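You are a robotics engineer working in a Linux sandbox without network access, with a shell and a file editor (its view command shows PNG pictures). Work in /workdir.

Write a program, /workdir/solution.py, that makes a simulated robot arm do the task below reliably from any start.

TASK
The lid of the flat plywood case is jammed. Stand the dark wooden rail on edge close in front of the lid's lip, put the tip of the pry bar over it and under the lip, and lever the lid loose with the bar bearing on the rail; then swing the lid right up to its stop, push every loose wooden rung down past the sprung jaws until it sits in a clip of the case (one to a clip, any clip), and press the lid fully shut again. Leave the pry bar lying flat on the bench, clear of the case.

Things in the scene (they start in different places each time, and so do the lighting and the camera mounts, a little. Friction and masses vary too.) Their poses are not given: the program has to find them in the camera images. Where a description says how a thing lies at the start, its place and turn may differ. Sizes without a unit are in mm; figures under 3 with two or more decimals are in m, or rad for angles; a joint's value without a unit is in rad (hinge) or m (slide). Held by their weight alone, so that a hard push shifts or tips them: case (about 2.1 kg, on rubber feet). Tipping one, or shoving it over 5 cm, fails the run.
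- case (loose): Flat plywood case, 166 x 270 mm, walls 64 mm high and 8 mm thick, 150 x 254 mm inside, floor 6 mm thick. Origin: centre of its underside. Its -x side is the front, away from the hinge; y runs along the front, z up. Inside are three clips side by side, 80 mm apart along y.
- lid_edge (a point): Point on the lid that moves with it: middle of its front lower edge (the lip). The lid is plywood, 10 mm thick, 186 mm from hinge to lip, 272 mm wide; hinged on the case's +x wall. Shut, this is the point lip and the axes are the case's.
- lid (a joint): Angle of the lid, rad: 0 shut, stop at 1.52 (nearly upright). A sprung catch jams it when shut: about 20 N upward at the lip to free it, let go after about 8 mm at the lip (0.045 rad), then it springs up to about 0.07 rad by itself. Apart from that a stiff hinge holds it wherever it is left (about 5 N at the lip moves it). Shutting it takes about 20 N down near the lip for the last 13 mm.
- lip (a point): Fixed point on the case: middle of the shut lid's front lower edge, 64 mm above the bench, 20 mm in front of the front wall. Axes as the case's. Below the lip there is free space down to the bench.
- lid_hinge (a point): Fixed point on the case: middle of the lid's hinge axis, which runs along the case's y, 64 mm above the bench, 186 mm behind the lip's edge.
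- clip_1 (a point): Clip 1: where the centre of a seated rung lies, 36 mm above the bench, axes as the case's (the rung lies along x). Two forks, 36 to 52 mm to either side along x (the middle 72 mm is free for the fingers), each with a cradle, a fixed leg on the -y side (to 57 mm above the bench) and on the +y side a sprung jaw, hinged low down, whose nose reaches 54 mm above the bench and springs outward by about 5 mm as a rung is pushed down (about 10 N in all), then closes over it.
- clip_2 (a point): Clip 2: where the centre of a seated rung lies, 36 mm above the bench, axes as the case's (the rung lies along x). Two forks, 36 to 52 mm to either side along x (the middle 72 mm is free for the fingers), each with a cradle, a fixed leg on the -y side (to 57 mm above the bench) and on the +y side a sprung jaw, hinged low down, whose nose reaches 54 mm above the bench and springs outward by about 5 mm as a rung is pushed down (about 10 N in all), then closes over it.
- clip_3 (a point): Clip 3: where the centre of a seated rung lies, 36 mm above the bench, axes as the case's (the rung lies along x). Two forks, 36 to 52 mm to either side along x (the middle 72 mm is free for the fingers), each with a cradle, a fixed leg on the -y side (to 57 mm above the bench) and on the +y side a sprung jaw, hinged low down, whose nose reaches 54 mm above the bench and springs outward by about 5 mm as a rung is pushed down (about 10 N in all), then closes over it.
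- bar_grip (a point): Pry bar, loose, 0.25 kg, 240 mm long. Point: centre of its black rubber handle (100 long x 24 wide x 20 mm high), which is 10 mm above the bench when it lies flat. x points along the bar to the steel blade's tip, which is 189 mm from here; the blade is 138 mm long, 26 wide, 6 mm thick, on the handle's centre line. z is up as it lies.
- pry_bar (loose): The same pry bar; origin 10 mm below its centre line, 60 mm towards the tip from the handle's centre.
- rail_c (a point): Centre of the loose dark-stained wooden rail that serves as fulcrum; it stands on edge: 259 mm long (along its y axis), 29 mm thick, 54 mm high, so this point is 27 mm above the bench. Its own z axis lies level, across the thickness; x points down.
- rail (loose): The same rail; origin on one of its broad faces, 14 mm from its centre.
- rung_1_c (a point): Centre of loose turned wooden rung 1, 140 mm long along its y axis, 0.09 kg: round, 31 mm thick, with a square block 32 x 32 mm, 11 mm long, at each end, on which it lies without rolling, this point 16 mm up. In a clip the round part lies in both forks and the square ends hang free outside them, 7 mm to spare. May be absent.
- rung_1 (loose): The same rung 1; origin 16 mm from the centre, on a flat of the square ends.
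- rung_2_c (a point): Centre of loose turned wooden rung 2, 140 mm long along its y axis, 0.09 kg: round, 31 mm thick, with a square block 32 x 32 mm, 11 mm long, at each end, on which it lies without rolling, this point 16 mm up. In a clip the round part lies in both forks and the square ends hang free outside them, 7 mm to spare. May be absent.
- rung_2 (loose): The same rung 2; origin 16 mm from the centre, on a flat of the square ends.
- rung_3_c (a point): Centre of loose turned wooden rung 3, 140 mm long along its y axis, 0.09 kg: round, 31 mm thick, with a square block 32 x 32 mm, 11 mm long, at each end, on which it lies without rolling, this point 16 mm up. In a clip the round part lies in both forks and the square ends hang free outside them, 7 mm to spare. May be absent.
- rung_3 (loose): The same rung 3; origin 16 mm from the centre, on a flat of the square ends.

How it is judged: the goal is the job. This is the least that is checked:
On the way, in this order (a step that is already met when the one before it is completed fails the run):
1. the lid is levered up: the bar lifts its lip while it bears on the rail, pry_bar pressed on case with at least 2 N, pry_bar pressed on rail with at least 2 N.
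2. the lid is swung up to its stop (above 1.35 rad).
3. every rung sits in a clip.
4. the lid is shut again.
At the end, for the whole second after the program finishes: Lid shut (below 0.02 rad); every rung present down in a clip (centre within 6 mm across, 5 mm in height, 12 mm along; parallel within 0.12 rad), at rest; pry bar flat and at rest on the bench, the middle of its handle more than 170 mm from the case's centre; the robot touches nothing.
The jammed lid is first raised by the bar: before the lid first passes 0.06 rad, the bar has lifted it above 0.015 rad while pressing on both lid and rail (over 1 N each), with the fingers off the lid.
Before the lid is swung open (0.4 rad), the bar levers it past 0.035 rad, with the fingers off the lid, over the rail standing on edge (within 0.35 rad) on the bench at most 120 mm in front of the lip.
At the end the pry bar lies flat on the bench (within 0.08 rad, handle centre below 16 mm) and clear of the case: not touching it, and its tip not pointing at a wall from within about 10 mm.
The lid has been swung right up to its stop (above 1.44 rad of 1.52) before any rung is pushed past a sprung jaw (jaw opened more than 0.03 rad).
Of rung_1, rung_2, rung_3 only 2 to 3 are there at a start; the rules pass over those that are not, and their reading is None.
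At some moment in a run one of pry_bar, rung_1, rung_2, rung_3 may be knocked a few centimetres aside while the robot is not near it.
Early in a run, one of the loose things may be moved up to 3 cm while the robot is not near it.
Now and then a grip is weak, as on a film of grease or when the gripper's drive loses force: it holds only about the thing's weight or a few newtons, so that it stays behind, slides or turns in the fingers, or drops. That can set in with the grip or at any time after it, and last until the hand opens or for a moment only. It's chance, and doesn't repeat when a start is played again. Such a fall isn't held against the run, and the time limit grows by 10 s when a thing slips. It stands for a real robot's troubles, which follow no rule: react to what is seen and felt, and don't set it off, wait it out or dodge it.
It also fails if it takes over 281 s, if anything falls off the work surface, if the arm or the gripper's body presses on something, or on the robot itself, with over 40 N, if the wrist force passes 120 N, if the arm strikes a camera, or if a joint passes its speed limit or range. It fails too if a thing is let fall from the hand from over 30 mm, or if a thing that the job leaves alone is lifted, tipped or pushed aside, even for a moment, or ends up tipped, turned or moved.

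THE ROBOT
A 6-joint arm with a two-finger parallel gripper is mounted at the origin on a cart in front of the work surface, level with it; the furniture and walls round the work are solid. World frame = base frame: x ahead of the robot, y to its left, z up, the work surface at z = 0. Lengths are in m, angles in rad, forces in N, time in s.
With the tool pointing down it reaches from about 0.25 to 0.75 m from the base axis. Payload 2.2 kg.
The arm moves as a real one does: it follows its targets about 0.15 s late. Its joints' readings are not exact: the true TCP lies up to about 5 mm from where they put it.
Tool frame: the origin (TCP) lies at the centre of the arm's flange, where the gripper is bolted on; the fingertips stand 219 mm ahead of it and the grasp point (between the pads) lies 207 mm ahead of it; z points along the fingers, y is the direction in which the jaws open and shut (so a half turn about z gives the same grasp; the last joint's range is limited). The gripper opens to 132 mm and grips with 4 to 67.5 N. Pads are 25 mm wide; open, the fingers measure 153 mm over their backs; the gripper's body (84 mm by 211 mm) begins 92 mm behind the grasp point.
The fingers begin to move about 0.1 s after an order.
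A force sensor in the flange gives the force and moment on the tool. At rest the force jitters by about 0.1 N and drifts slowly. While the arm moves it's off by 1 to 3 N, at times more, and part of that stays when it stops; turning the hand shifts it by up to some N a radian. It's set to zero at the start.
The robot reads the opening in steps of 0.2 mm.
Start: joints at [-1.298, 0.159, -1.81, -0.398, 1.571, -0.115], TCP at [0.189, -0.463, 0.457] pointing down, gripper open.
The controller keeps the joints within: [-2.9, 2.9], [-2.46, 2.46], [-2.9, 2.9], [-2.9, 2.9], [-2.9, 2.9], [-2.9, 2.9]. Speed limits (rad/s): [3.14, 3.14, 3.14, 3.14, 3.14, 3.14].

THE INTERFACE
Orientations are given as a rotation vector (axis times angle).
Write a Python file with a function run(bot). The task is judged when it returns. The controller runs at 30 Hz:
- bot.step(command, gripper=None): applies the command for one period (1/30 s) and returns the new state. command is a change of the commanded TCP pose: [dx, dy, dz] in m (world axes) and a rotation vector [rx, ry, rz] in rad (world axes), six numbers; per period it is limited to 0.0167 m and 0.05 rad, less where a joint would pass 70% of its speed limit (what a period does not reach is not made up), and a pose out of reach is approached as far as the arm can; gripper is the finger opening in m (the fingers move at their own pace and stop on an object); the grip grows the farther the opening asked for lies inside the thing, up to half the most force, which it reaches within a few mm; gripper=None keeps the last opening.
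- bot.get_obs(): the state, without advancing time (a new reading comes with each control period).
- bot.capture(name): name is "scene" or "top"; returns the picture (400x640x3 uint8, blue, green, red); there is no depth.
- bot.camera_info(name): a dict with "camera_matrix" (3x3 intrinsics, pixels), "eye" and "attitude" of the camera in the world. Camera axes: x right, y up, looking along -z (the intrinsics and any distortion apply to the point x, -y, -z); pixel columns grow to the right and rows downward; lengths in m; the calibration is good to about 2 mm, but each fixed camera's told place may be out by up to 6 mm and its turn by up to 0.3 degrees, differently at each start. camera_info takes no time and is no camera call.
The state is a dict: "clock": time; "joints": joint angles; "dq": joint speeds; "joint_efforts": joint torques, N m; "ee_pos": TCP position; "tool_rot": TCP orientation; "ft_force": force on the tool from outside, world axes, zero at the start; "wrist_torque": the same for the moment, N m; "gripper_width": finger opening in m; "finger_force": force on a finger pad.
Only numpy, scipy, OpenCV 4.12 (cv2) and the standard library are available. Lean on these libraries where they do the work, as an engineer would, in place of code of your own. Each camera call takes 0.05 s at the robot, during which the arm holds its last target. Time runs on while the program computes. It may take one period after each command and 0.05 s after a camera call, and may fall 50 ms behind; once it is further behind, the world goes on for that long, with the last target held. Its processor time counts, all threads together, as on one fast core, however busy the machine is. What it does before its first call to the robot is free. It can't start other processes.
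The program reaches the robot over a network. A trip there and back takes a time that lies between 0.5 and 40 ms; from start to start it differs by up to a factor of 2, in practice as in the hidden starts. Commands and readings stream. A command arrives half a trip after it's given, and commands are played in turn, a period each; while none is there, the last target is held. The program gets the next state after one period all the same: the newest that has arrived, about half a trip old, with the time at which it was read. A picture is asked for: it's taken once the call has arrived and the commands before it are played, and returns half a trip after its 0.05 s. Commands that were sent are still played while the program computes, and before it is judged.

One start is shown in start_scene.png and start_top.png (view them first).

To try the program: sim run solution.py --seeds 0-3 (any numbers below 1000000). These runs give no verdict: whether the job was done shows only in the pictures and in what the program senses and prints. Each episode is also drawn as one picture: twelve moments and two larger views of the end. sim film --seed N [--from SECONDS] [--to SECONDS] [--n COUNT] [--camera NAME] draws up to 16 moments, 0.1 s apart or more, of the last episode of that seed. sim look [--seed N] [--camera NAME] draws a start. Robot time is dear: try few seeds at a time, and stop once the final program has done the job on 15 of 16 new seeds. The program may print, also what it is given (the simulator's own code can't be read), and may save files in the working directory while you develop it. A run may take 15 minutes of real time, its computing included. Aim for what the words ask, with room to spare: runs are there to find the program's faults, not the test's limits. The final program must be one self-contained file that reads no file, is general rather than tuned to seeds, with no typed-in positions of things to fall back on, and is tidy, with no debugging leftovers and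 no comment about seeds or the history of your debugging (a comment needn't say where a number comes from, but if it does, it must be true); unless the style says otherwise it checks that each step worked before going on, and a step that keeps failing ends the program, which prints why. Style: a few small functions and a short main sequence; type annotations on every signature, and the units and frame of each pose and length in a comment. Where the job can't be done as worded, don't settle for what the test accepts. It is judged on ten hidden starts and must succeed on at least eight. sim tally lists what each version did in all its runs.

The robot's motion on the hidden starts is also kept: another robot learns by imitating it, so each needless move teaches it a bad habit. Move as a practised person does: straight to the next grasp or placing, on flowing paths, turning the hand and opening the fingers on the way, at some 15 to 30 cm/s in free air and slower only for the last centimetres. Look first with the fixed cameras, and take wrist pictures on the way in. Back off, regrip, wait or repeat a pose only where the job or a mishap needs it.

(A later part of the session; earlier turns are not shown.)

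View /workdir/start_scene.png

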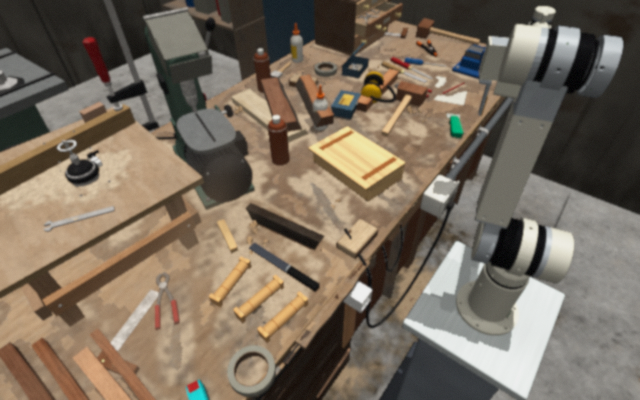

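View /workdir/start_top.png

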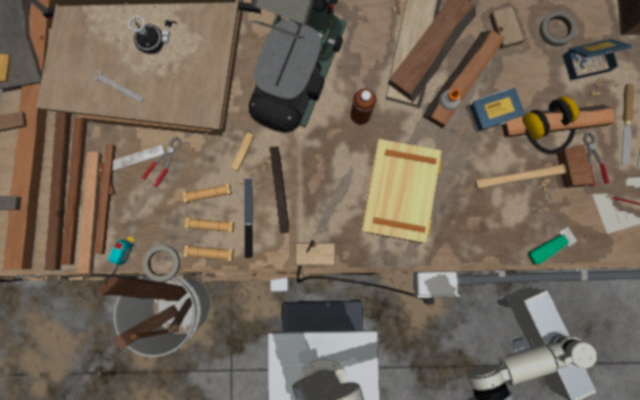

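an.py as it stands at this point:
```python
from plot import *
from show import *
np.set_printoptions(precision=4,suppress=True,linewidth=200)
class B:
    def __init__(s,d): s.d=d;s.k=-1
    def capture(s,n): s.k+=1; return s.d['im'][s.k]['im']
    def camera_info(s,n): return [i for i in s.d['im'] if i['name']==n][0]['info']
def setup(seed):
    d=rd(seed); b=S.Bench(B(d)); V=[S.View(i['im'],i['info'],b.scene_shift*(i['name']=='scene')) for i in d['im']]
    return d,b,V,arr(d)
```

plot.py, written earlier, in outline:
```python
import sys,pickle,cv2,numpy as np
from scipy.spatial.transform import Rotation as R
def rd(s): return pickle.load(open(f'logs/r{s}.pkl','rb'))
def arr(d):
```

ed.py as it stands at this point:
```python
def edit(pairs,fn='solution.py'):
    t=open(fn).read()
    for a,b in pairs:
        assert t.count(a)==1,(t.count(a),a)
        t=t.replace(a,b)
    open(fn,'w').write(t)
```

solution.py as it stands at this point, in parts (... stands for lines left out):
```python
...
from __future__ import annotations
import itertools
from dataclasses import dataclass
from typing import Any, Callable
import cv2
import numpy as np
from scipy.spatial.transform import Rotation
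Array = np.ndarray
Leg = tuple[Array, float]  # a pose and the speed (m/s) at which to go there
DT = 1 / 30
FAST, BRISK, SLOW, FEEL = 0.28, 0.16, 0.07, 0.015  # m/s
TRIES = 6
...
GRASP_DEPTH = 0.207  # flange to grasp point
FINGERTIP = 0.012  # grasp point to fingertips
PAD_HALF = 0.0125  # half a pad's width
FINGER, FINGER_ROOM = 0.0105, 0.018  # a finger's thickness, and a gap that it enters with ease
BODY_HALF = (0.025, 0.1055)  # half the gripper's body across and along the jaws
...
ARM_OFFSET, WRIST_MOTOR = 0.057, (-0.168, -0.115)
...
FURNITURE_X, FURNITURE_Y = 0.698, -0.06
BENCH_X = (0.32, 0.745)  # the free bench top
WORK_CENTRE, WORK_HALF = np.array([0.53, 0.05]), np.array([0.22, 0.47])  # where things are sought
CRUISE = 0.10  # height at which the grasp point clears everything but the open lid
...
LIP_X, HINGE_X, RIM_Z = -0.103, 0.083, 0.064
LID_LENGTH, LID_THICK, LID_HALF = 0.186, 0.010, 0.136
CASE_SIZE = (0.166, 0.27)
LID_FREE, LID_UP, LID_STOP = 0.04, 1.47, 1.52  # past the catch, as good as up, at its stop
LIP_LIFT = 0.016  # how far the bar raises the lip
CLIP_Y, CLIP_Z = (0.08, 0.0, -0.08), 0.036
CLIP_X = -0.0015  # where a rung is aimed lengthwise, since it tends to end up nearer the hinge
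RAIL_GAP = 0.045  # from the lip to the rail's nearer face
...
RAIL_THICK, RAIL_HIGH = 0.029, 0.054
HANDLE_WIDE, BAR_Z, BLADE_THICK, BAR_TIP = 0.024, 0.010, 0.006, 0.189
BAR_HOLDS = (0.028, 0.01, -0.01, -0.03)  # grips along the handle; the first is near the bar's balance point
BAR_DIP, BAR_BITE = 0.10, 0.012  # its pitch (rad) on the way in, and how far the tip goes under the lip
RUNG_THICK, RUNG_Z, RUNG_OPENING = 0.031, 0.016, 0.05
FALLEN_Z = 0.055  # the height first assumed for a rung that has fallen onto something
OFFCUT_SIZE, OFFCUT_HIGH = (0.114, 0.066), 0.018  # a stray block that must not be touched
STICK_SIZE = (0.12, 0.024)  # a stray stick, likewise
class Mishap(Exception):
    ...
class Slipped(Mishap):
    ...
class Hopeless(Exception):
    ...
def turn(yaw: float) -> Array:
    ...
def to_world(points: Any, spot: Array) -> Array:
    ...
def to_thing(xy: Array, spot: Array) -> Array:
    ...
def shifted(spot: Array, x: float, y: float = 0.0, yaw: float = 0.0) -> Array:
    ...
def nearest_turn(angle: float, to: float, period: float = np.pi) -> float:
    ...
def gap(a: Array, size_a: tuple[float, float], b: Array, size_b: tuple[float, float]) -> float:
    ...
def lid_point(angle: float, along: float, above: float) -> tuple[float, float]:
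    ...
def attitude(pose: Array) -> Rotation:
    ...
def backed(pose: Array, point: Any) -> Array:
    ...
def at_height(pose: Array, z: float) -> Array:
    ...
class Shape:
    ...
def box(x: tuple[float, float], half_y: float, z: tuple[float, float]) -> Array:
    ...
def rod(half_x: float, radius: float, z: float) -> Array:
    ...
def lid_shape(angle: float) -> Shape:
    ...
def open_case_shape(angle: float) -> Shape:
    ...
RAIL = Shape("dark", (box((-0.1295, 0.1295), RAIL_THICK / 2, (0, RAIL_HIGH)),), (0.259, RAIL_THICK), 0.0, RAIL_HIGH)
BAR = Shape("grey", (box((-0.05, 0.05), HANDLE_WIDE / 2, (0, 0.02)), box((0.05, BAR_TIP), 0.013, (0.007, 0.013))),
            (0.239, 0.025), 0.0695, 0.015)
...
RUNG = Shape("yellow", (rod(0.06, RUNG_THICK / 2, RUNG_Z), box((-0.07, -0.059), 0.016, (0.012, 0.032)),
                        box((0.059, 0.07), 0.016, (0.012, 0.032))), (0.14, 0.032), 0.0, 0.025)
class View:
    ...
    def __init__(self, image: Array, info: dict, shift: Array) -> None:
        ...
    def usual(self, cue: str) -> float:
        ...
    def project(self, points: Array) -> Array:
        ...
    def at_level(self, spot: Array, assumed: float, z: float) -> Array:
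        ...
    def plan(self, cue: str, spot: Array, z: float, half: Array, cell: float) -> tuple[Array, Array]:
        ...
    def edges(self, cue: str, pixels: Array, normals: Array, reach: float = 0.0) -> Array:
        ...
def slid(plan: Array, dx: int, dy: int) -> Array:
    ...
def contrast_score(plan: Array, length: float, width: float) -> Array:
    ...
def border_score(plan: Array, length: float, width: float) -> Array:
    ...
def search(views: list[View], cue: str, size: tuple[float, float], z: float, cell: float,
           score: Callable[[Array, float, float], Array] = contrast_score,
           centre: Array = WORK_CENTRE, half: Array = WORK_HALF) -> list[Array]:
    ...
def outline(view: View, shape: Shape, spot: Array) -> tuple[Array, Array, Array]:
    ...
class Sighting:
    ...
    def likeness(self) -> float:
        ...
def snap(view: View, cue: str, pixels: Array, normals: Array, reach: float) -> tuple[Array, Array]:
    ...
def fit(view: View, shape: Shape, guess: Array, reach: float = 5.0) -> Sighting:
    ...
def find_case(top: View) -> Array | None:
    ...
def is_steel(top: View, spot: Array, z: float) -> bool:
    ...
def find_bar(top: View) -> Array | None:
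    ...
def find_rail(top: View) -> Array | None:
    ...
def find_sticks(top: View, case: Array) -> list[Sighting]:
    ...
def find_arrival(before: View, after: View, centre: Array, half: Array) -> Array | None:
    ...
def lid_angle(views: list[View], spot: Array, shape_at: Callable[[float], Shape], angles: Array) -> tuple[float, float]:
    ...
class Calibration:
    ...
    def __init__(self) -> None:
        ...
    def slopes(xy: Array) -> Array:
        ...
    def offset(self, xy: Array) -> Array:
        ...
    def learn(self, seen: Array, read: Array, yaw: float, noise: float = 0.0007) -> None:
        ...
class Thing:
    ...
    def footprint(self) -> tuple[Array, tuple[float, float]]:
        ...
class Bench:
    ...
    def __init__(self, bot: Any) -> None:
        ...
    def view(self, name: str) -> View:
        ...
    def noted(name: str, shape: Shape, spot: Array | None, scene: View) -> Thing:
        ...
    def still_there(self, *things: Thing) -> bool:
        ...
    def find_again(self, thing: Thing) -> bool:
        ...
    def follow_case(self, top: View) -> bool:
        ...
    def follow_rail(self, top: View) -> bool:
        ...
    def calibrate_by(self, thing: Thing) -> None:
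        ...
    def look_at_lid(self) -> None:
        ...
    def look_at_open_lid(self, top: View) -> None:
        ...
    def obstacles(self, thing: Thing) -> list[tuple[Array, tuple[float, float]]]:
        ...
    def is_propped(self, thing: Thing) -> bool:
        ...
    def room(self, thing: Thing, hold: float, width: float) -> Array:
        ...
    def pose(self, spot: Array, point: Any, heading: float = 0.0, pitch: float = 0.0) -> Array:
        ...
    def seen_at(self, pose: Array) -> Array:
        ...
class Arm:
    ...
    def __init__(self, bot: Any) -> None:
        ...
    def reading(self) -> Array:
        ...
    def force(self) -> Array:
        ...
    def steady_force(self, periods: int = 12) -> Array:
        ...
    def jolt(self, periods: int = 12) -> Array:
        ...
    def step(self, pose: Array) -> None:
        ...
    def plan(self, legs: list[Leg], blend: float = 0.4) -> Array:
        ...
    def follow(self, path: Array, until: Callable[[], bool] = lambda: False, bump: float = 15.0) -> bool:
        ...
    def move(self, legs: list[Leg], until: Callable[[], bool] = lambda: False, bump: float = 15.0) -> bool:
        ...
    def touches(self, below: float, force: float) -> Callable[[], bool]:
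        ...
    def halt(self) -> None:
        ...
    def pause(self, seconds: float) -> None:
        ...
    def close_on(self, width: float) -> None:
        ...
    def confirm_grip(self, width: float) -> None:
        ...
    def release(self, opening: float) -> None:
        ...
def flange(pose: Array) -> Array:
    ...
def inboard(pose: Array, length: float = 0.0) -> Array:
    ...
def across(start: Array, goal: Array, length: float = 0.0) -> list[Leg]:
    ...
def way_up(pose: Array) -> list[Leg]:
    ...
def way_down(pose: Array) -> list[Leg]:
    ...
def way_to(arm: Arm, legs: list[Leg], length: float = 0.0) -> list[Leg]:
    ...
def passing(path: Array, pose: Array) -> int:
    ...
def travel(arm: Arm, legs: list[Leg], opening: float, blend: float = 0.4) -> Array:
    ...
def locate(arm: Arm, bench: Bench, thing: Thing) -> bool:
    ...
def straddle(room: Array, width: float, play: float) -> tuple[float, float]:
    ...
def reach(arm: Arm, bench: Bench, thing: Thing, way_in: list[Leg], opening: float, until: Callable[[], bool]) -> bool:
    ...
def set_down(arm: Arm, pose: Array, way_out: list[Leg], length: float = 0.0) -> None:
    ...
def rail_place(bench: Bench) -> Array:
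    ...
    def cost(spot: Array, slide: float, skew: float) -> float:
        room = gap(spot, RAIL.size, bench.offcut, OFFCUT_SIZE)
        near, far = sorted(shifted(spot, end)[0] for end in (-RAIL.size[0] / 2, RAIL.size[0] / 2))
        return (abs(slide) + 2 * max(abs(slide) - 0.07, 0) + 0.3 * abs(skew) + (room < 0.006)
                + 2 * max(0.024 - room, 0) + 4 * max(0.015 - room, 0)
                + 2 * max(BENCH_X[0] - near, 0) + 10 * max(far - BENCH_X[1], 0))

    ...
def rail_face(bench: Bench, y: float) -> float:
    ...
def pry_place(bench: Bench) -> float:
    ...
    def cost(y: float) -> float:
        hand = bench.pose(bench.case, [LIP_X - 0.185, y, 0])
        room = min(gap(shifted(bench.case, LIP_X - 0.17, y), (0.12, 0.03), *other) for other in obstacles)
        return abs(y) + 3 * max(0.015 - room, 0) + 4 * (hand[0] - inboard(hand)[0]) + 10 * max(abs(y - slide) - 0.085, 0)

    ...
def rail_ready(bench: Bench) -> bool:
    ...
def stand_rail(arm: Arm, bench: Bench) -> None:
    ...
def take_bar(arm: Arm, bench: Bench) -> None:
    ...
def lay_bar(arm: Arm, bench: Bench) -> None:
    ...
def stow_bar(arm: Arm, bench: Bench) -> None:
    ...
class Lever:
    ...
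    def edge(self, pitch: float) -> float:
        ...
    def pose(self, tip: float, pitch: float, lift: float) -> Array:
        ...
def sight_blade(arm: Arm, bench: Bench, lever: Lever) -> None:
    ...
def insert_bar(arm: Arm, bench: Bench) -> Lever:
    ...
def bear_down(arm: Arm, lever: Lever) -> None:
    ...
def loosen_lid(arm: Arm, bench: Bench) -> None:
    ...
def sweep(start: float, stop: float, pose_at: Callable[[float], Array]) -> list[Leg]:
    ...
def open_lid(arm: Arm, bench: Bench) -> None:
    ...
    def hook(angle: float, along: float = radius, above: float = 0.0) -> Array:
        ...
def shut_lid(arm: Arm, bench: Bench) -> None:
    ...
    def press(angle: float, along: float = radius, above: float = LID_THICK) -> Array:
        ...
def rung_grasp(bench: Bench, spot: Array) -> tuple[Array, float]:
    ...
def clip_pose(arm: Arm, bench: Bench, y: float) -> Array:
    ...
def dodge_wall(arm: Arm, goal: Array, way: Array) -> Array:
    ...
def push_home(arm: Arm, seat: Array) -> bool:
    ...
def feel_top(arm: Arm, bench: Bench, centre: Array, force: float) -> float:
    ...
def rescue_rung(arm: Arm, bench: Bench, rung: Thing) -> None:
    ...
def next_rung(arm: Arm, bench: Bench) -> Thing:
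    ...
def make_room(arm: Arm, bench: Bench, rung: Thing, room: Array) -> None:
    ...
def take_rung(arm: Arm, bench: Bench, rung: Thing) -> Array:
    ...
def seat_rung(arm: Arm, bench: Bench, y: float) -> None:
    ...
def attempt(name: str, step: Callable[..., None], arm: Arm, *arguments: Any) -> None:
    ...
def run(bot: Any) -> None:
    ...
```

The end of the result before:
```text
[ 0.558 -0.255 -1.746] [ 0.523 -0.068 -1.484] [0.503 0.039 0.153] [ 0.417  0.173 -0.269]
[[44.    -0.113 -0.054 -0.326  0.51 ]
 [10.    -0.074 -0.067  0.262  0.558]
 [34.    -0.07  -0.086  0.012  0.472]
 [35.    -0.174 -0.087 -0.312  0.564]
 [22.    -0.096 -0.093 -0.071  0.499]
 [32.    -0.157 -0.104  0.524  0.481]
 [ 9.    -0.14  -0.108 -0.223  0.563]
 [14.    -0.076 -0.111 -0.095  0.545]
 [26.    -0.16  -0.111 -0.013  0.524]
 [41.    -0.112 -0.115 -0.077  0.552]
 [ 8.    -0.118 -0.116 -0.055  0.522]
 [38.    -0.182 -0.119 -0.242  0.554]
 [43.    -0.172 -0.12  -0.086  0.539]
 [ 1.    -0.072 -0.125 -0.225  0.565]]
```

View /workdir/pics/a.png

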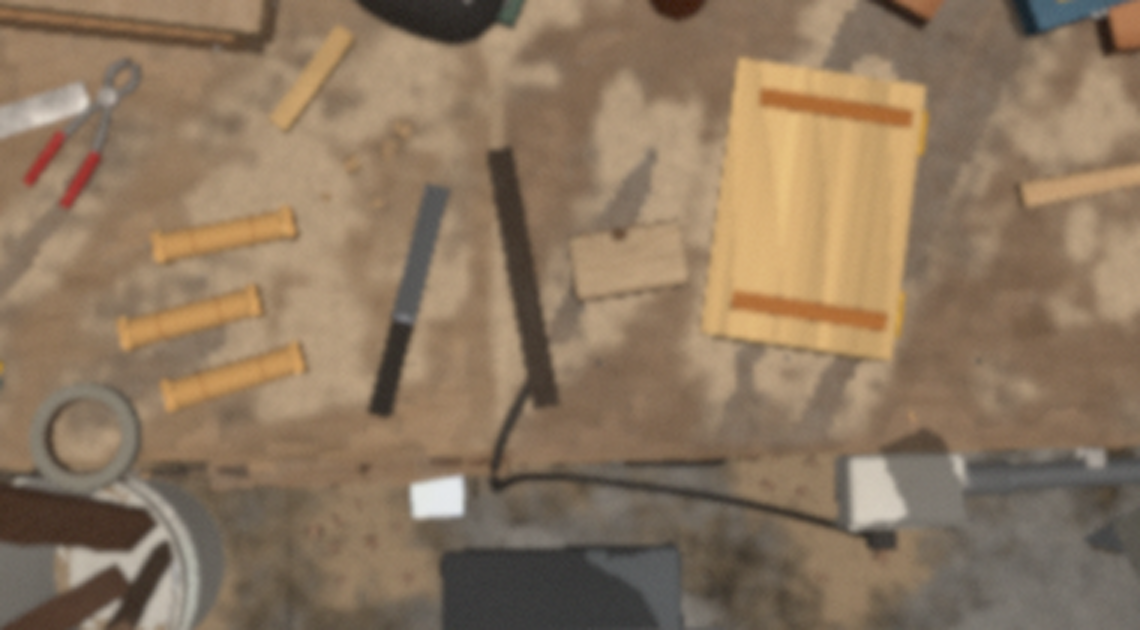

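```bash
cd /workdir && cat > lev.py <<'E'
from an import *
rows=[]
for s in sys.argv[1:]:
    d,b,V,A=setup(int(s)); t=A['clock']; Rc=S.turn(b.case[2]); F=A['ft_force']@Rc; M=A['wrist_torque']@Rc; p=A['eul'][:,1]
    held=(np.abs(A['gripper_width']-.024)<.003)
    k1=np.nonzero(held&(p<-.1))[0][0]; k0=np.nonzero(held&(p>.098)&(np.arange(len(t))<k1))[0][-1]; k2=k1+np.argmin(p[k1:k1+40])
    f0=np.median(F[k0-25:k0-8],0); m0=np.median(M[k0-25:k0-8],0); out=[]
    for k in range(k0-8,k2+4):
        f=F[k]-f0; grav=1.05*(np.sin(p[k0])-np.sin(p[k])); arm=Rc.T@(A['gp'][k]-A['ee_pos'][k])
        my=(M[k]-m0-np.cross(arm,f))[1]+grav; dr=.161-.012-.045-(.029 if p[k]<0 else 0); dl=.149
        L=(my+f[2]*dr)/(dl-dr); out.append((f[2],L,f[2]+L,f[0],p[k]*50))
    rows.append((s+' Fz L R Fx pitch',np.array((out+[out[-1]]*90)[:90])))
plot(np.arange(90)/30,rows,'pics/p.png')
E
python3 lev.py 100 101 102 21 22 23; python3 - <<'E'
from plot import *
A=arr(rd(100)); t=A['clock']; v=np.linalg.norm(np.gradient(A['gp'],t,axis=0),axis=1)
plot(t,[('v',v),('z',A['gp'][:,2]),('dt',np.gradient(t))],'pics/b.png'); print((v<.01).mean())
E
```

View /workdir/pics/p.png

View /workdir/pics/b.png

```text
0.10070257611241218
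```

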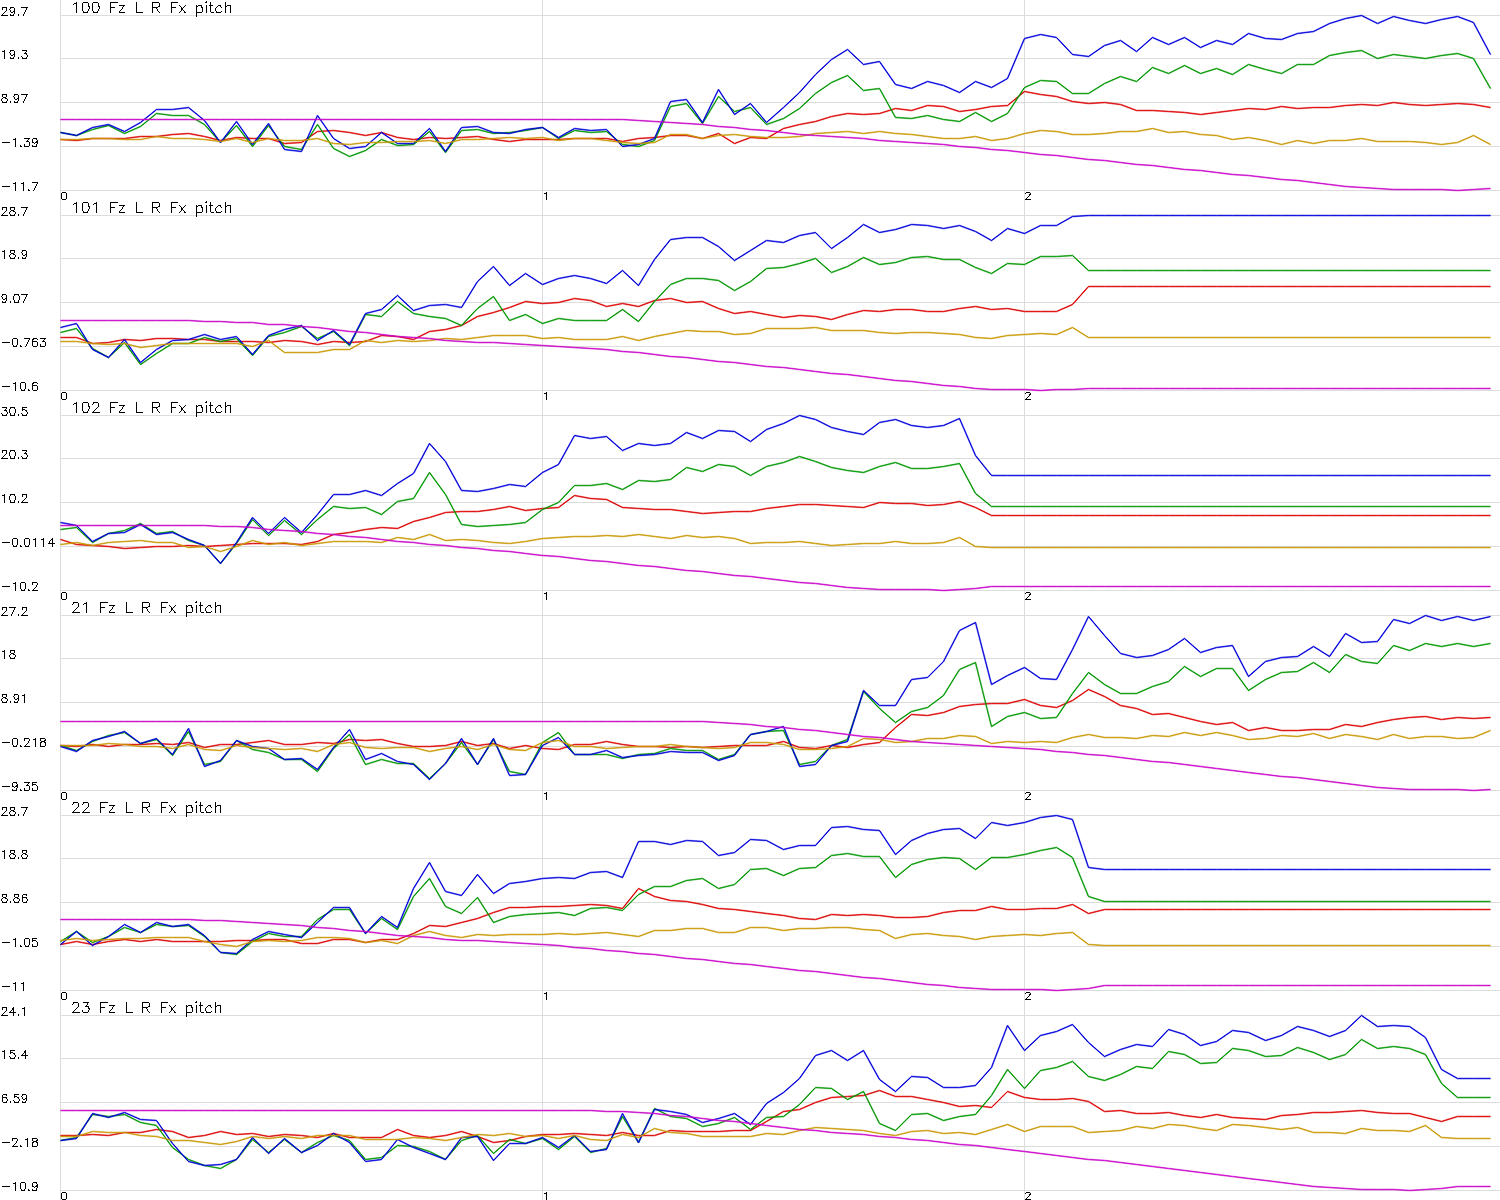

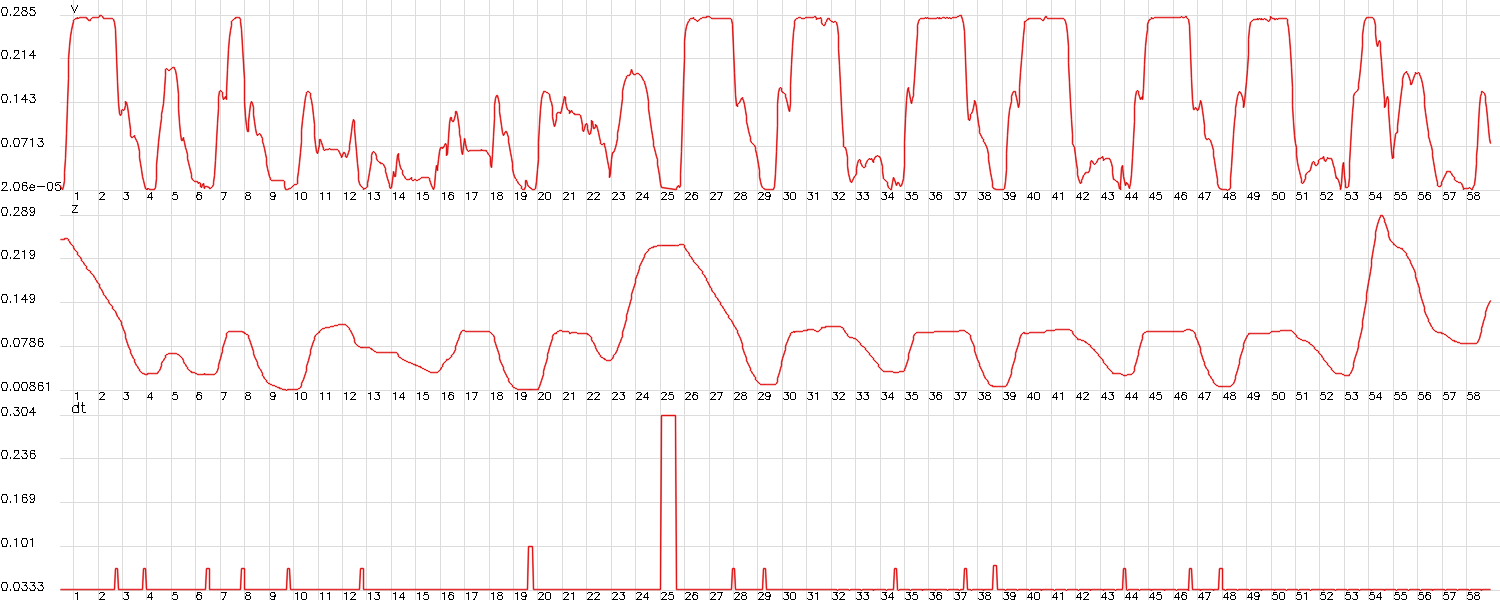

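```bash
cd /workdir && cp solution.py keep1.py && python3 - <<'E'
import re
t=open('solution.py').read()
t=re.sub(r'(?m)^ +print\("(open|dodge|push|shut)".*\n','',t)
open('solution.py','w').write(t)
for n in set(re.findall(r'\b[A-Z][A-Z_]+\b',t))|set(re.findall(r'def (\w+)',t)):
    if len(re.findall(r'\b'+n+r'\b',t))==1: print('once',n)
E
grep -n print solution.py; awk 'length>120{print FILENAME":"NR": "$0}' solution.py; wc -l solution.py; python3 -m pyflakes solution.py 2>&1 | head
```

```text
once BORDER_REPLICATE
once WARP_INVERSE_MAP
once run
once INTER_LINEAR
once INTER_CUBIC
once LUT
471:    def footprint(self) -> tuple[Array, tuple[float, float]]:
578:        """Footprints of all the loose things on the bench but one."""
580:                + [other.footprint() for other in [self.rail, self.bar] + self.rungs if other is not thing])
584:        return any(gap(*thing.footprint(), *other) < -0.008 for other in self.obstacles(thing) + [(self.case, CASE_SIZE)])
903:    near_case = gap(*bar.footprint(), bench.case, CASE_SIZE) < 0.05 or np.linalg.norm(bar.spot[:2] - bench.case[:2]) < 0.19
1241:            print(f"{name}: {mishap}")
1246:    """Do the job, or print why it cannot be done."""
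1257:        print(f"stopped: {reason}")
solution.py:37: # The arm's plane lies this far left of the base axis (m); the wrist's motor ends this far ahead and left of the tool (m).
solution.py:338:         slopes = [np.sum((view.project(to_world(points, spot + d)) - pixels) * normals, 1) / 1e-4 for d in np.eye(3) * 1e-4]
solution.py:398:     seen = [fit(top, RUNG, middle) for middle in middles if np.any(np.abs(to_thing(middle, case)) > [HINGE_X, LID_HALF])]
solution.py:544:         moved = spot is not None and np.linalg.norm((spot - self.case) * [1, 1, 0.15]) > (0.0035 if self.lid > 0 else 0.0015)
solution.py:584:         return any(gap(*thing.footprint(), *other) < -0.008 for other in self.obstacles(thing) + [(self.case, CASE_SIZE)])
solution.py:597:         return np.r_[seen + np.r_[self.calibration.offset(seen), self.calibration.bench_z], spot[2] + heading, pitch, 0.0]
solution.py:831:     """Case-frame y (m) at which to work the lid: near the middle, on the rail, with room for the hand and the handle."""
solution.py:837:         return abs(y) + 3 * max(0.015 - room, 0) + 4 * (hand[0] - inboard(hand)[0]) + 10 * max(abs(y - slide) - 0.085, 0)
solution.py:903:     near_case = gap(*bar.footprint(), bench.case, CASE_SIZE) < 0.05 or np.linalg.norm(bar.spot[:2] - bench.case[:2]) < 0.19
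solution.py:939:     bench.calibration.learn(shifted(seen.spot, length - 0.035), shifted(hand[[0, 1, 3]], length - 0.035), hand[3] + np.pi / 2)
solution.py:954:     if arm.move([(lever.pose(LIP_X - 0.010, BAR_DIP, 0.002), SLOW), (lever.pose(LIP_X + BAR_BITE, BAR_DIP, 0.002), 0.045)],
solution.py:1113:         moment = arm.state["wrist_torque"] - free_moment - np.cross([0, 0, -GRASP_DEPTH], force)  # about the grasp point
solution.py:1132:     """Press the shut fingers down over a pose until they meet a force; returns the fingertips' height (m) over the bench."""
1257 solution.py
```

```bash
cd /workdir && python3 - <<'E'
from ed import edit
edit([
("""# The arm's plane lies this far left of the base axis (m); the wrist's motor ends this far ahead and left of the tool (m).
ARM_OFFSET, WRIST_MOTOR = 0.057, (-0.168, -0.115)
""","""# Frame of the arm's plane, m.
ARM_OFFSET = 0.057  # the plane lies this far left of the base axis
WRIST_MOTOR = (-0.168, -0.115)  # the wrist's motor ends this far ahead and left of the tool
"""),
("""        slopes = [np.sum((view.project(to_world(points, spot + d)) - pixels) * normals, 1) / 1e-4 for d in np.eye(3) * 1e-4]
        jacobian = np.c_[np.array(slopes).T, np.ones(len(points))]  # last: blur shrinks the whole outline
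""","""        nudged = np.array([view.project(to_world(points, spot + nudge)) for nudge in np.eye(3) * 1e-4])
        slopes = np.sum((nudged - pixels) * normals, 2).T / 1e-4
        jacobian = np.c_[slopes, np.ones(len(points))]  # last: blur shrinks the whole outline
"""),
("""    seen = [fit(top, RUNG, middle) for middle in middles if np.any(np.abs(to_thing(middle, case)) > [HINGE_X, LID_HALF])]
""","""    seen = [fit(top, RUNG, middle) for middle in middles if np.any(2 * np.abs(to_thing(middle, case)) > CASE_SIZE)]
"""),
("""        moved = spot is not None and np.linalg.norm((spot - self.case) * [1, 1, 0.15]) > (0.0035 if self.lid > 0 else 0.0015)
""","""        doubt = 0.0035 if self.lid > 0 else 0.0015  # m
        moved = spot is not None and bool(np.linalg.norm((spot - self.case) * [1, 1, 0.15]) > doubt)
"""),
("""        return any(gap(*thing.footprint(), *other) < -0.008 for other in self.obstacles(thing) + [(self.case, CASE_SIZE)])
""","""        others = self.obstacles(thing) + [(self.case, CASE_SIZE)]
        return any(gap(*thing.footprint(), *other) < -0.008 for other in others)
"""),
("""        return np.r_[seen + np.r_[self.calibration.offset(seen), self.calibration.bench_z], spot[2] + heading, pitch, 0.0]
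""","""        read = seen + np.r_[self.calibration.offset(seen), self.calibration.bench_z]
        return np.r_[read, spot[2] + heading, pitch, 0.0]
"""),
("near the middle, on the rail, with room for the hand and the handle.","near the middle, on the rail, with room for hand and handle."),
("""        hand = bench.pose(bench.case, [LIP_X - 0.185, y, 0])
""","""        \"\"\"How poor a case-frame y (m) is.\"\"\"
        hand = bench.pose(bench.case, [LIP_X - 0.185, y, 0])
"""),
("""        return abs(y) + 3 * max(0.015 - room, 0) + 4 * (hand[0] - inboard(hand)[0]) + 10 * max(abs(y - slide) - 0.085, 0)
""","""        return (abs(y) + 3 * max(0.015 - room, 0) + 4 * (hand[0] - inboard(hand)[0])
                + 10 * max(abs(y - slide) - 0.085, 0))
"""),
("""        room = gap(spot, RAIL.size, bench.offcut, OFFCUT_SIZE)
""","""        \"\"\"How poor a spot is, slid (m) and skewed (rad) from the best; 1 or more rules it out.\"\"\"
        room = gap(spot, RAIL.size, bench.offcut, OFFCUT_SIZE)
"""),
("""    near_case = gap(*bar.footprint(), bench.case, CASE_SIZE) < 0.05 or np.linalg.norm(bar.spot[:2] - bench.case[:2]) < 0.19
    if near_case or (bench.is_propped(bar) and np.linalg.norm(bar.spot[:2] - bar.home[:2]) > 0.015):
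""","""    from_case, from_home = (np.linalg.norm(bar.spot[:2] - spot[:2]) for spot in (bench.case, bar.home))
    if (from_case < 0.19 or gap(*bar.footprint(), bench.case, CASE_SIZE) < 0.05
            or (from_home > 0.015 and bench.is_propped(bar))):
"""),
("""    bench.calibration.learn(shifted(seen.spot, length - 0.035), shifted(hand[[0, 1, 3]], length - 0.035), hand[3] + np.pi / 2)
""","""    middle = length - 0.035  # of the part in view, m from the grasp point
    bench.calibration.learn(shifted(seen.spot, middle), shifted(hand[[0, 1, 3]], middle), hand[3] + np.pi / 2)
"""),
("""    if arm.move([(lever.pose(LIP_X - 0.010, BAR_DIP, 0.002), SLOW), (lever.pose(LIP_X + BAR_BITE, BAR_DIP, 0.002), 0.045)],
                lambda: -arm.jolt() @ turn(bench.case[2])[:, 0] > 5):
""","""    before, under_lip = (lever.pose(LIP_X + bite, BAR_DIP, 0.002) for bite in (-0.010, BAR_BITE))
    if arm.move([(before, SLOW), (under_lip, 0.045)], lambda: -arm.jolt() @ turn(bench.case[2])[:, 0] > 5):
"""),
("""        moment = arm.state["wrist_torque"] - free_moment - np.cross([0, 0, -GRASP_DEPTH], force)  # about the grasp point
        tipping = moment @ side  # its sign tells which end is being lifted
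""","""        moment = arm.state["wrist_torque"] - free_moment - np.cross([0, 0, -GRASP_DEPTH], force)
        tipping = moment @ side  # N m about the grasp point; its sign tells which end is being lifted
"""),
("Press the shut fingers down over a pose until they meet a force; returns the fingertips' height (m) over the bench.","Press the shut fingers down over a pose until they meet a force (N); returns their height (m) over the bench."),
])
E
awk 'length>120{print FILENAME":"NR": "$0}' solution.py; sed -n 1,80p solution.py; sed -n 1085,1270p solution.py
```

```text
"""Lever a jammed case open with a pry bar, clip the loose rungs into it and shut it again.

Lengths are in m, angles in rad, forces in N and times in s throughout.

spot   (x, y, yaw) of a thing on the bench, in the world as the top camera sees it.
pose   (x, y, z, heading, pitch, roll) of the grasp point, in the world as the robot reads it.
       The heading is that of the tool's x axis, level and across the jaws. With pitch and roll
       zero the fingers point down; positive pitch dips the x axis and positive roll swings the
       fingertips to the left of the heading.
thing  A thing's own frame has its origin on the bench, z up and x along its length. The case's
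       frame is the one of the task: x from the lip to the hinge.
"""
from __future__ import annotations

import itertools
from dataclasses import dataclass
from typing import Any, Callable

import cv2
import numpy as np
from scipy.spatial.transform import Rotation

Array = np.ndarray
Leg = tuple[Array, float]  # a pose and the speed (m/s) at which to go there

DT = 1 / 30
FAST, BRISK, SLOW, FEEL = 0.28, 0.16, 0.07, 0.015  # m/s
TRIES = 6

# Tool frame, m.
GRASP_DEPTH = 0.207  # flange to grasp point
FINGERTIP = 0.012  # grasp point to fingertips
PAD_HALF = 0.0125  # half a pad's width
FINGER, FINGER_ROOM = 0.0105, 0.018  # a finger's thickness, and a gap that it enters with ease
BODY_HALF = (0.025, 0.1055)  # half the gripper's body across and along the jaws

# Frame of the arm's plane, m.
ARM_OFFSET = 0.057  # the plane lies this far left of the base axis
WRIST_MOTOR = (-0.168, -0.115)  # the wrist's motor ends this far ahead and left of the tool

# World, m. Left of FURNITURE_Y the bench's fixed furniture overhangs from FURNITURE_X on.
FURNITURE_X, FURNITURE_Y = 0.698, -0.06
BENCH_X = (0.32, 0.745)  # the free bench top
WORK_CENTRE, WORK_HALF = np.array([0.53, 0.05]), np.array([0.22, 0.47])  # where things are sought
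CRUISE = 0.10  # height at which the grasp point clears everything but the open lid

# Case frame, m; lid angles in rad.
LIP_X, HINGE_X, RIM_Z = -0.103, 0.083, 0.064
LID_LENGTH, LID_THICK, LID_HALF = 0.186, 0.010, 0.136
CASE_SIZE = (0.166, 0.27)
LID_FREE, LID_UP, LID_STOP = 0.04, 1.47, 1.52  # past the catch, as good as up, at its stop
LIP_LIFT = 0.016  # how far the bar raises the lip
CLIP_Y, CLIP_Z = (0.08, 0.0, -0.08), 0.036
CLIP_X = -0.0015  # where a rung is aimed lengthwise, since it tends to end up nearer the hinge
RAIL_GAP = 0.045  # from the lip to the rail's nearer face

# Things' own frames, m.
RAIL_THICK, RAIL_HIGH = 0.029, 0.054
HANDLE_WIDE, BAR_Z, BLADE_THICK, BAR_TIP = 0.024, 0.010, 0.006, 0.189
BAR_HOLDS = (0.028, 0.01, -0.01, -0.03)  # grips along the handle; the first is near the bar's balance point
BAR_DIP, BAR_BITE = 0.10, 0.012  # its pitch (rad) on the way in, and how far the tip goes under the lip
RUNG_THICK, RUNG_Z, RUNG_OPENING = 0.031, 0.016, 0.05
FALLEN_Z = 0.055  # the height first assumed for a rung that has fallen onto something
OFFCUT_SIZE, OFFCUT_HIGH = (0.114, 0.066), 0.018  # a stray block that must not be touched
STICK_SIZE = (0.12, 0.024)  # a stray stick, likewise


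class Mishap(Exception):
    """A step went wrong in a way that another try may mend."""


class Slipped(Mishap):
    """The thing in hand has gone."""


class Hopeless(Exception):
    """The job cannot be finished."""


# ---------------------------------------------------------------- geometry
    """The pose to grip a rung at a spot, leaning towards the robot under the furniture, and its centre's tool z (m)."""
    heading = nearest_turn(spot[2], bench.case[2])
    if np.arctan2(spot[1], spot[0]) - heading > 2.8:  # the last joint's range
        heading += np.pi
    centre = bench.pose(spot, [0, 0, RUNG_Z], heading - spot[2])
    lean = min((centre[0] - inboard(centre)[0]) / GRASP_DEPTH, 0.33)
    centre[5] = -lean * np.sign(np.sin(heading))
    room = RUNG_Z - 0.003 - (RUNG_OPENING / 2 + FINGER) * np.sin(lean)  # for the fingertips, below the centre
    depth = max(FINGERTIP - room / np.cos(lean), 0.001)
    return backed(centre, [0, 0, depth]), depth


def clip_pose(arm: Arm, bench: Bench, y: float) -> Array:
    """The pose at a rung's centre in a clip; the hand leans outward if the wrist's motor would meet the open lid."""
    pose = bench.pose(bench.case, [CLIP_X, y, CLIP_Z], nearest_turn(0.0, arm.pose[3] - bench.case[2]))
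    base_turn = np.arctan2(pose[1], pose[0]) - np.arcsin(ARM_OFFSET / np.hypot(pose[0], pose[1]))
    motor = to_thing(shifted(np.r_[pose[:2], base_turn], *WRIST_MOTOR), bench.case)
    if motor[0] > HINGE_X - 0.04 and abs(motor[1]) < LID_HALF + 0.025:
        pose[5] = 0.13 * np.sign(np.sin(pose[3]))
    return pose


def dodge_wall(arm: Arm, goal: Array, way: Array) -> Array:
    """Lift the held rung off a wall and move the pose `goal` along a way (unit vector, world); returns the new one."""
    up = at_height(goal, arm.reading()[2] + 0.005)
    goal = up + np.r_[0.005 * way, 0, 0, 0]
    arm.follow(np.linspace(arm.pose, up, 3)[1:], bump=40.0)
    arm.move([(goal, SLOW)], bump=40.0)
    return goal


def push_home(arm: Arm, seat: Array) -> bool:
    """Push the held rung down into its clip, off any wall that it meets; True if it stops hard at the pose `seat`."""
    along, side = turn(seat[3])[:, 0], turn(seat[3])[:, 1]
    free, free_moment = arm.steady_force(), np.array(arm.state["wrist_torque"])
    goal, dodges = np.array(arm.pose), []
    while goal[2] > seat[2] - 0.014:
        height, force = arm.reading()[2] - seat[2], arm.force() - free
        moment = arm.state["wrist_torque"] - free_moment - np.cross([0, 0, -GRASP_DEPTH], force)
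        tipping = moment @ side  # N m about the grasp point; its sign tells which end is being lifted
        if height > 0.038 and abs(tipping) > 0.22 and force[2] > 3 and dodges in ([], [np.sign(tipping)]):
            dodges.append(np.sign(tipping))
            goal = dodge_wall(arm, goal, dodges[-1] * along)
        elif force[2] > (15 if height < 0.004 else 35) or height < -0.005:
            arm.halt()
            if height > 0.03:
                raise Mishap("the rung does not go into its clip")
            return abs(height) < 0.004
        else:
            squeeze = force @ side
            goal[:3] += side * 0.003 * (squeeze - np.clip(squeeze, -7, 7)) * DT
            goal[2] -= (0.035 if height > 0.042 else 0.05 if goal[2] > seat[2] + 0.001 else 0.02) * DT
            arm.step(goal)
    return False


def feel_top(arm: Arm, bench: Bench, centre: Array, force: float) -> float:
    """Press the shut fingers down over a pose until they meet a force (N); returns their height (m) over the bench."""
    tips = bench.calibration.bench_z + FINGERTIP
    arm.follow(travel(arm, [(at_height(centre, tips + 0.115), FAST)], 0.0))
    arm.pause(0.3)
    free = arm.force()[2]
    arm.move([(at_height(centre, tips + 0.027), 0.02)], lambda: arm.force()[2] - free > force, bump=70.0)
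    height = arm.pose[2] - tips
    arm.move([(at_height(centre, arm.pose[2] + 0.006), SLOW)], bump=70.0)
    return height


def rescue_rung(arm: Arm, bench: Bench, rung: Thing) -> None:
    """Pick up a rung that has fallen into the case or onto something, and lay it where it first lay."""
    if rung.home is None:
        raise Mishap("a rung is not in sight")
    home, _ = rung_grasp(bench, rung.home)
    arm.move(way_to(arm, way_down(home)[:1]))
    arm.pause(0.2)
    view, right, left = bench.view("top"), bench.case[1] - HINGE_X, rung.home[1] - 0.09
    spot = find_arrival(rung.before, view, np.r_[WORK_CENTRE[0], (left + right) / 2], np.r_[0.18, (left - right) / 2])
    if spot is None:
        raise Mishap("a rung is not in sight")
    top = feel_top(arm, bench, rung_grasp(bench, spot)[0], 4.0)
    grasp, _ = rung_grasp(bench, view.at_level(spot, FALLEN_Z, top - 0.01))
    arm.release(RUNG_OPENING)
    arm.move([(at_height(grasp, arm.pose[2]), SLOW), (at_height(grasp, grasp[2] + max(top - 0.029, 0)), 0.03)],
             arm.touches(np.inf, 6.0))
    arm.close_on(RUNG_THICK)
    arm.confirm_grip(RUNG_THICK)
    arm.source = home
    up = at_height(arm.pose, CRUISE + 0.03)
    set_down(arm, home, [(at_height(up, arm.pose[2] + 0.035), 0.05), (up, BRISK)])
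    rung.spot, rung.mark = rung.home, None
    if not locate(arm, bench, rung):
        raise Mishap("a rung is not in sight")


def next_rung(arm: Arm, bench: Bench) -> Thing:
    """Make sure where the loose rungs lie; returns the farthest with room beside it, or else the nearest."""
    if not bench.still_there(*bench.rungs):
        for rung in sorted(bench.rungs, key=lambda one: one.home is not None):
            if not locate(arm, bench, rung) or (rung.home is not None and bench.is_propped(rung)):
                rescue_rung(arm, bench, rung)
    return max(bench.rungs, key=lambda one: one.spot[0] * np.sign(bench.room(one, 0.0, RUNG_THICK).min() - FINGER_ROOM))


def make_room(arm: Arm, bench: Bench, rung: Thing, room: Array) -> None:
    """With a fingertip stuck beside a rung, draw it away from its neighbour and have all the rungs sought afresh."""
    if room.min() < FINGER_ROOM:
        way = turn(rung.spot[2])[:, 1] * np.sign(room[0] - room[1]) * (FINGER_ROOM + 0.008 - room.min())
        arm.move([(arm.pose + np.r_[way, 0, 0, 0], 0.04)], bump=30.0)
    for one in bench.rungs:
        one.mark = None


def take_rung(arm: Arm, bench: Bench, rung: Thing) -> Array:
    """Grip a rung in the middle; returns where its centre is (m, tool axes, from the grasp point)."""
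    room = bench.room(rung, 0.0, RUNG_THICK)
    aside, opening = straddle(room, RUNG_THICK, (RUNG_OPENING - RUNG_THICK) / 2)
    grasp, depth = rung_grasp(bench, shifted(rung.spot, 0.0, aside))
    way_in = way_down(grasp)[:2] + [(grasp, SLOW if room.min() > FINGER_ROOM else 0.025)]
    if not reach(arm, bench, rung, way_in, opening, arm.touches(grasp[2] + 0.032, 6.0)):
        arm.pause(0.1)
    elif arm.pose[2] > grasp[2] + 0.006:
        make_room(arm, bench, rung, room)
        raise Mishap("a finger did not get down beside the rung")
    arm.close_on(RUNG_THICK)
    top = bench.view("top")
    bench.follow_case(top)
    bench.look_at_open_lid(top)
    if rung.home is None:
        rung.home, rung.before = rung.spot, top
    arm.confirm_grip(RUNG_THICK)
    if bench.lid < LID_UP:
        arm.release(RUNG_OPENING)
        raise Mishap("the lid is not at its stop")
    short = attitude(grasp).inv().apply(grasp[:3] - arm.reading()[:3])
    return np.array([short[0], 0, depth + short[2]])


def seat_rung(arm: Arm, bench: Bench, y: float) -> None:
    """Carry the next rung to the clip at case-frame y (m) and push it in."""
    if bench.lid < LID_UP:
        open_lid(arm, bench)
    rung = next_rung(arm, bench)
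    centre = take_rung(arm, bench, rung)
    clip = clip_pose(arm, bench, y)
    seat = backed(clip, centre)
    arm.move(way_to(arm, [(at_height(seat, seat[2] + 0.068), FAST), (at_height(seat, seat[2] + 0.053), 0.05)]))
    try:
        seated = push_home(arm, seat)
    except Slipped:
        seated = False
    arm.release(RUNG_OPENING - 0.004)
    if not seated and abs(feel_top(arm, bench, clip, 25.0) - CLIP_Z - RUNG_THICK / 2) > 0.005:
        raise Mishap("the rung is not down in its clip")
    bench.rungs.remove(rung)


# ---------------------------------------------------------------- the job

def attempt(name: str, step: Callable[..., None], arm: Arm, *arguments: Any) -> None:
    """Do a step, laying down what is in hand and trying again after a mishap."""
    for _ in range(TRIES):
        try:
            if arm.held is not None:
                set_down(arm, arm.source, way_up(arm.pose))
            return step(arm, *arguments)
        except Mishap as mishap:
            print(f"{name}: {mishap}")
    raise Hopeless(f"{name} failed {TRIES} times")


def run(bot: Any) -> None:
    """Do the job, or print why it cannot be done."""
    cv2.setNumThreads(1)
    try:
        arm, bench = Arm(bot), Bench(bot)
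        attempt("loosening the lid", loosen_lid, arm, bench)
        attempt("opening the lid", open_lid, arm, bench)
        for y in CLIP_Y[-len(bench.rungs):]:
            attempt("seating a rung", seat_rung, arm, bench, y)
        attempt("shutting the lid", shut_lid, arm, bench)
        attempt("leaving the bar", stow_bar, arm, bench)
    except Hopeless as reason:
        print(f"stopped: {reason}")
```

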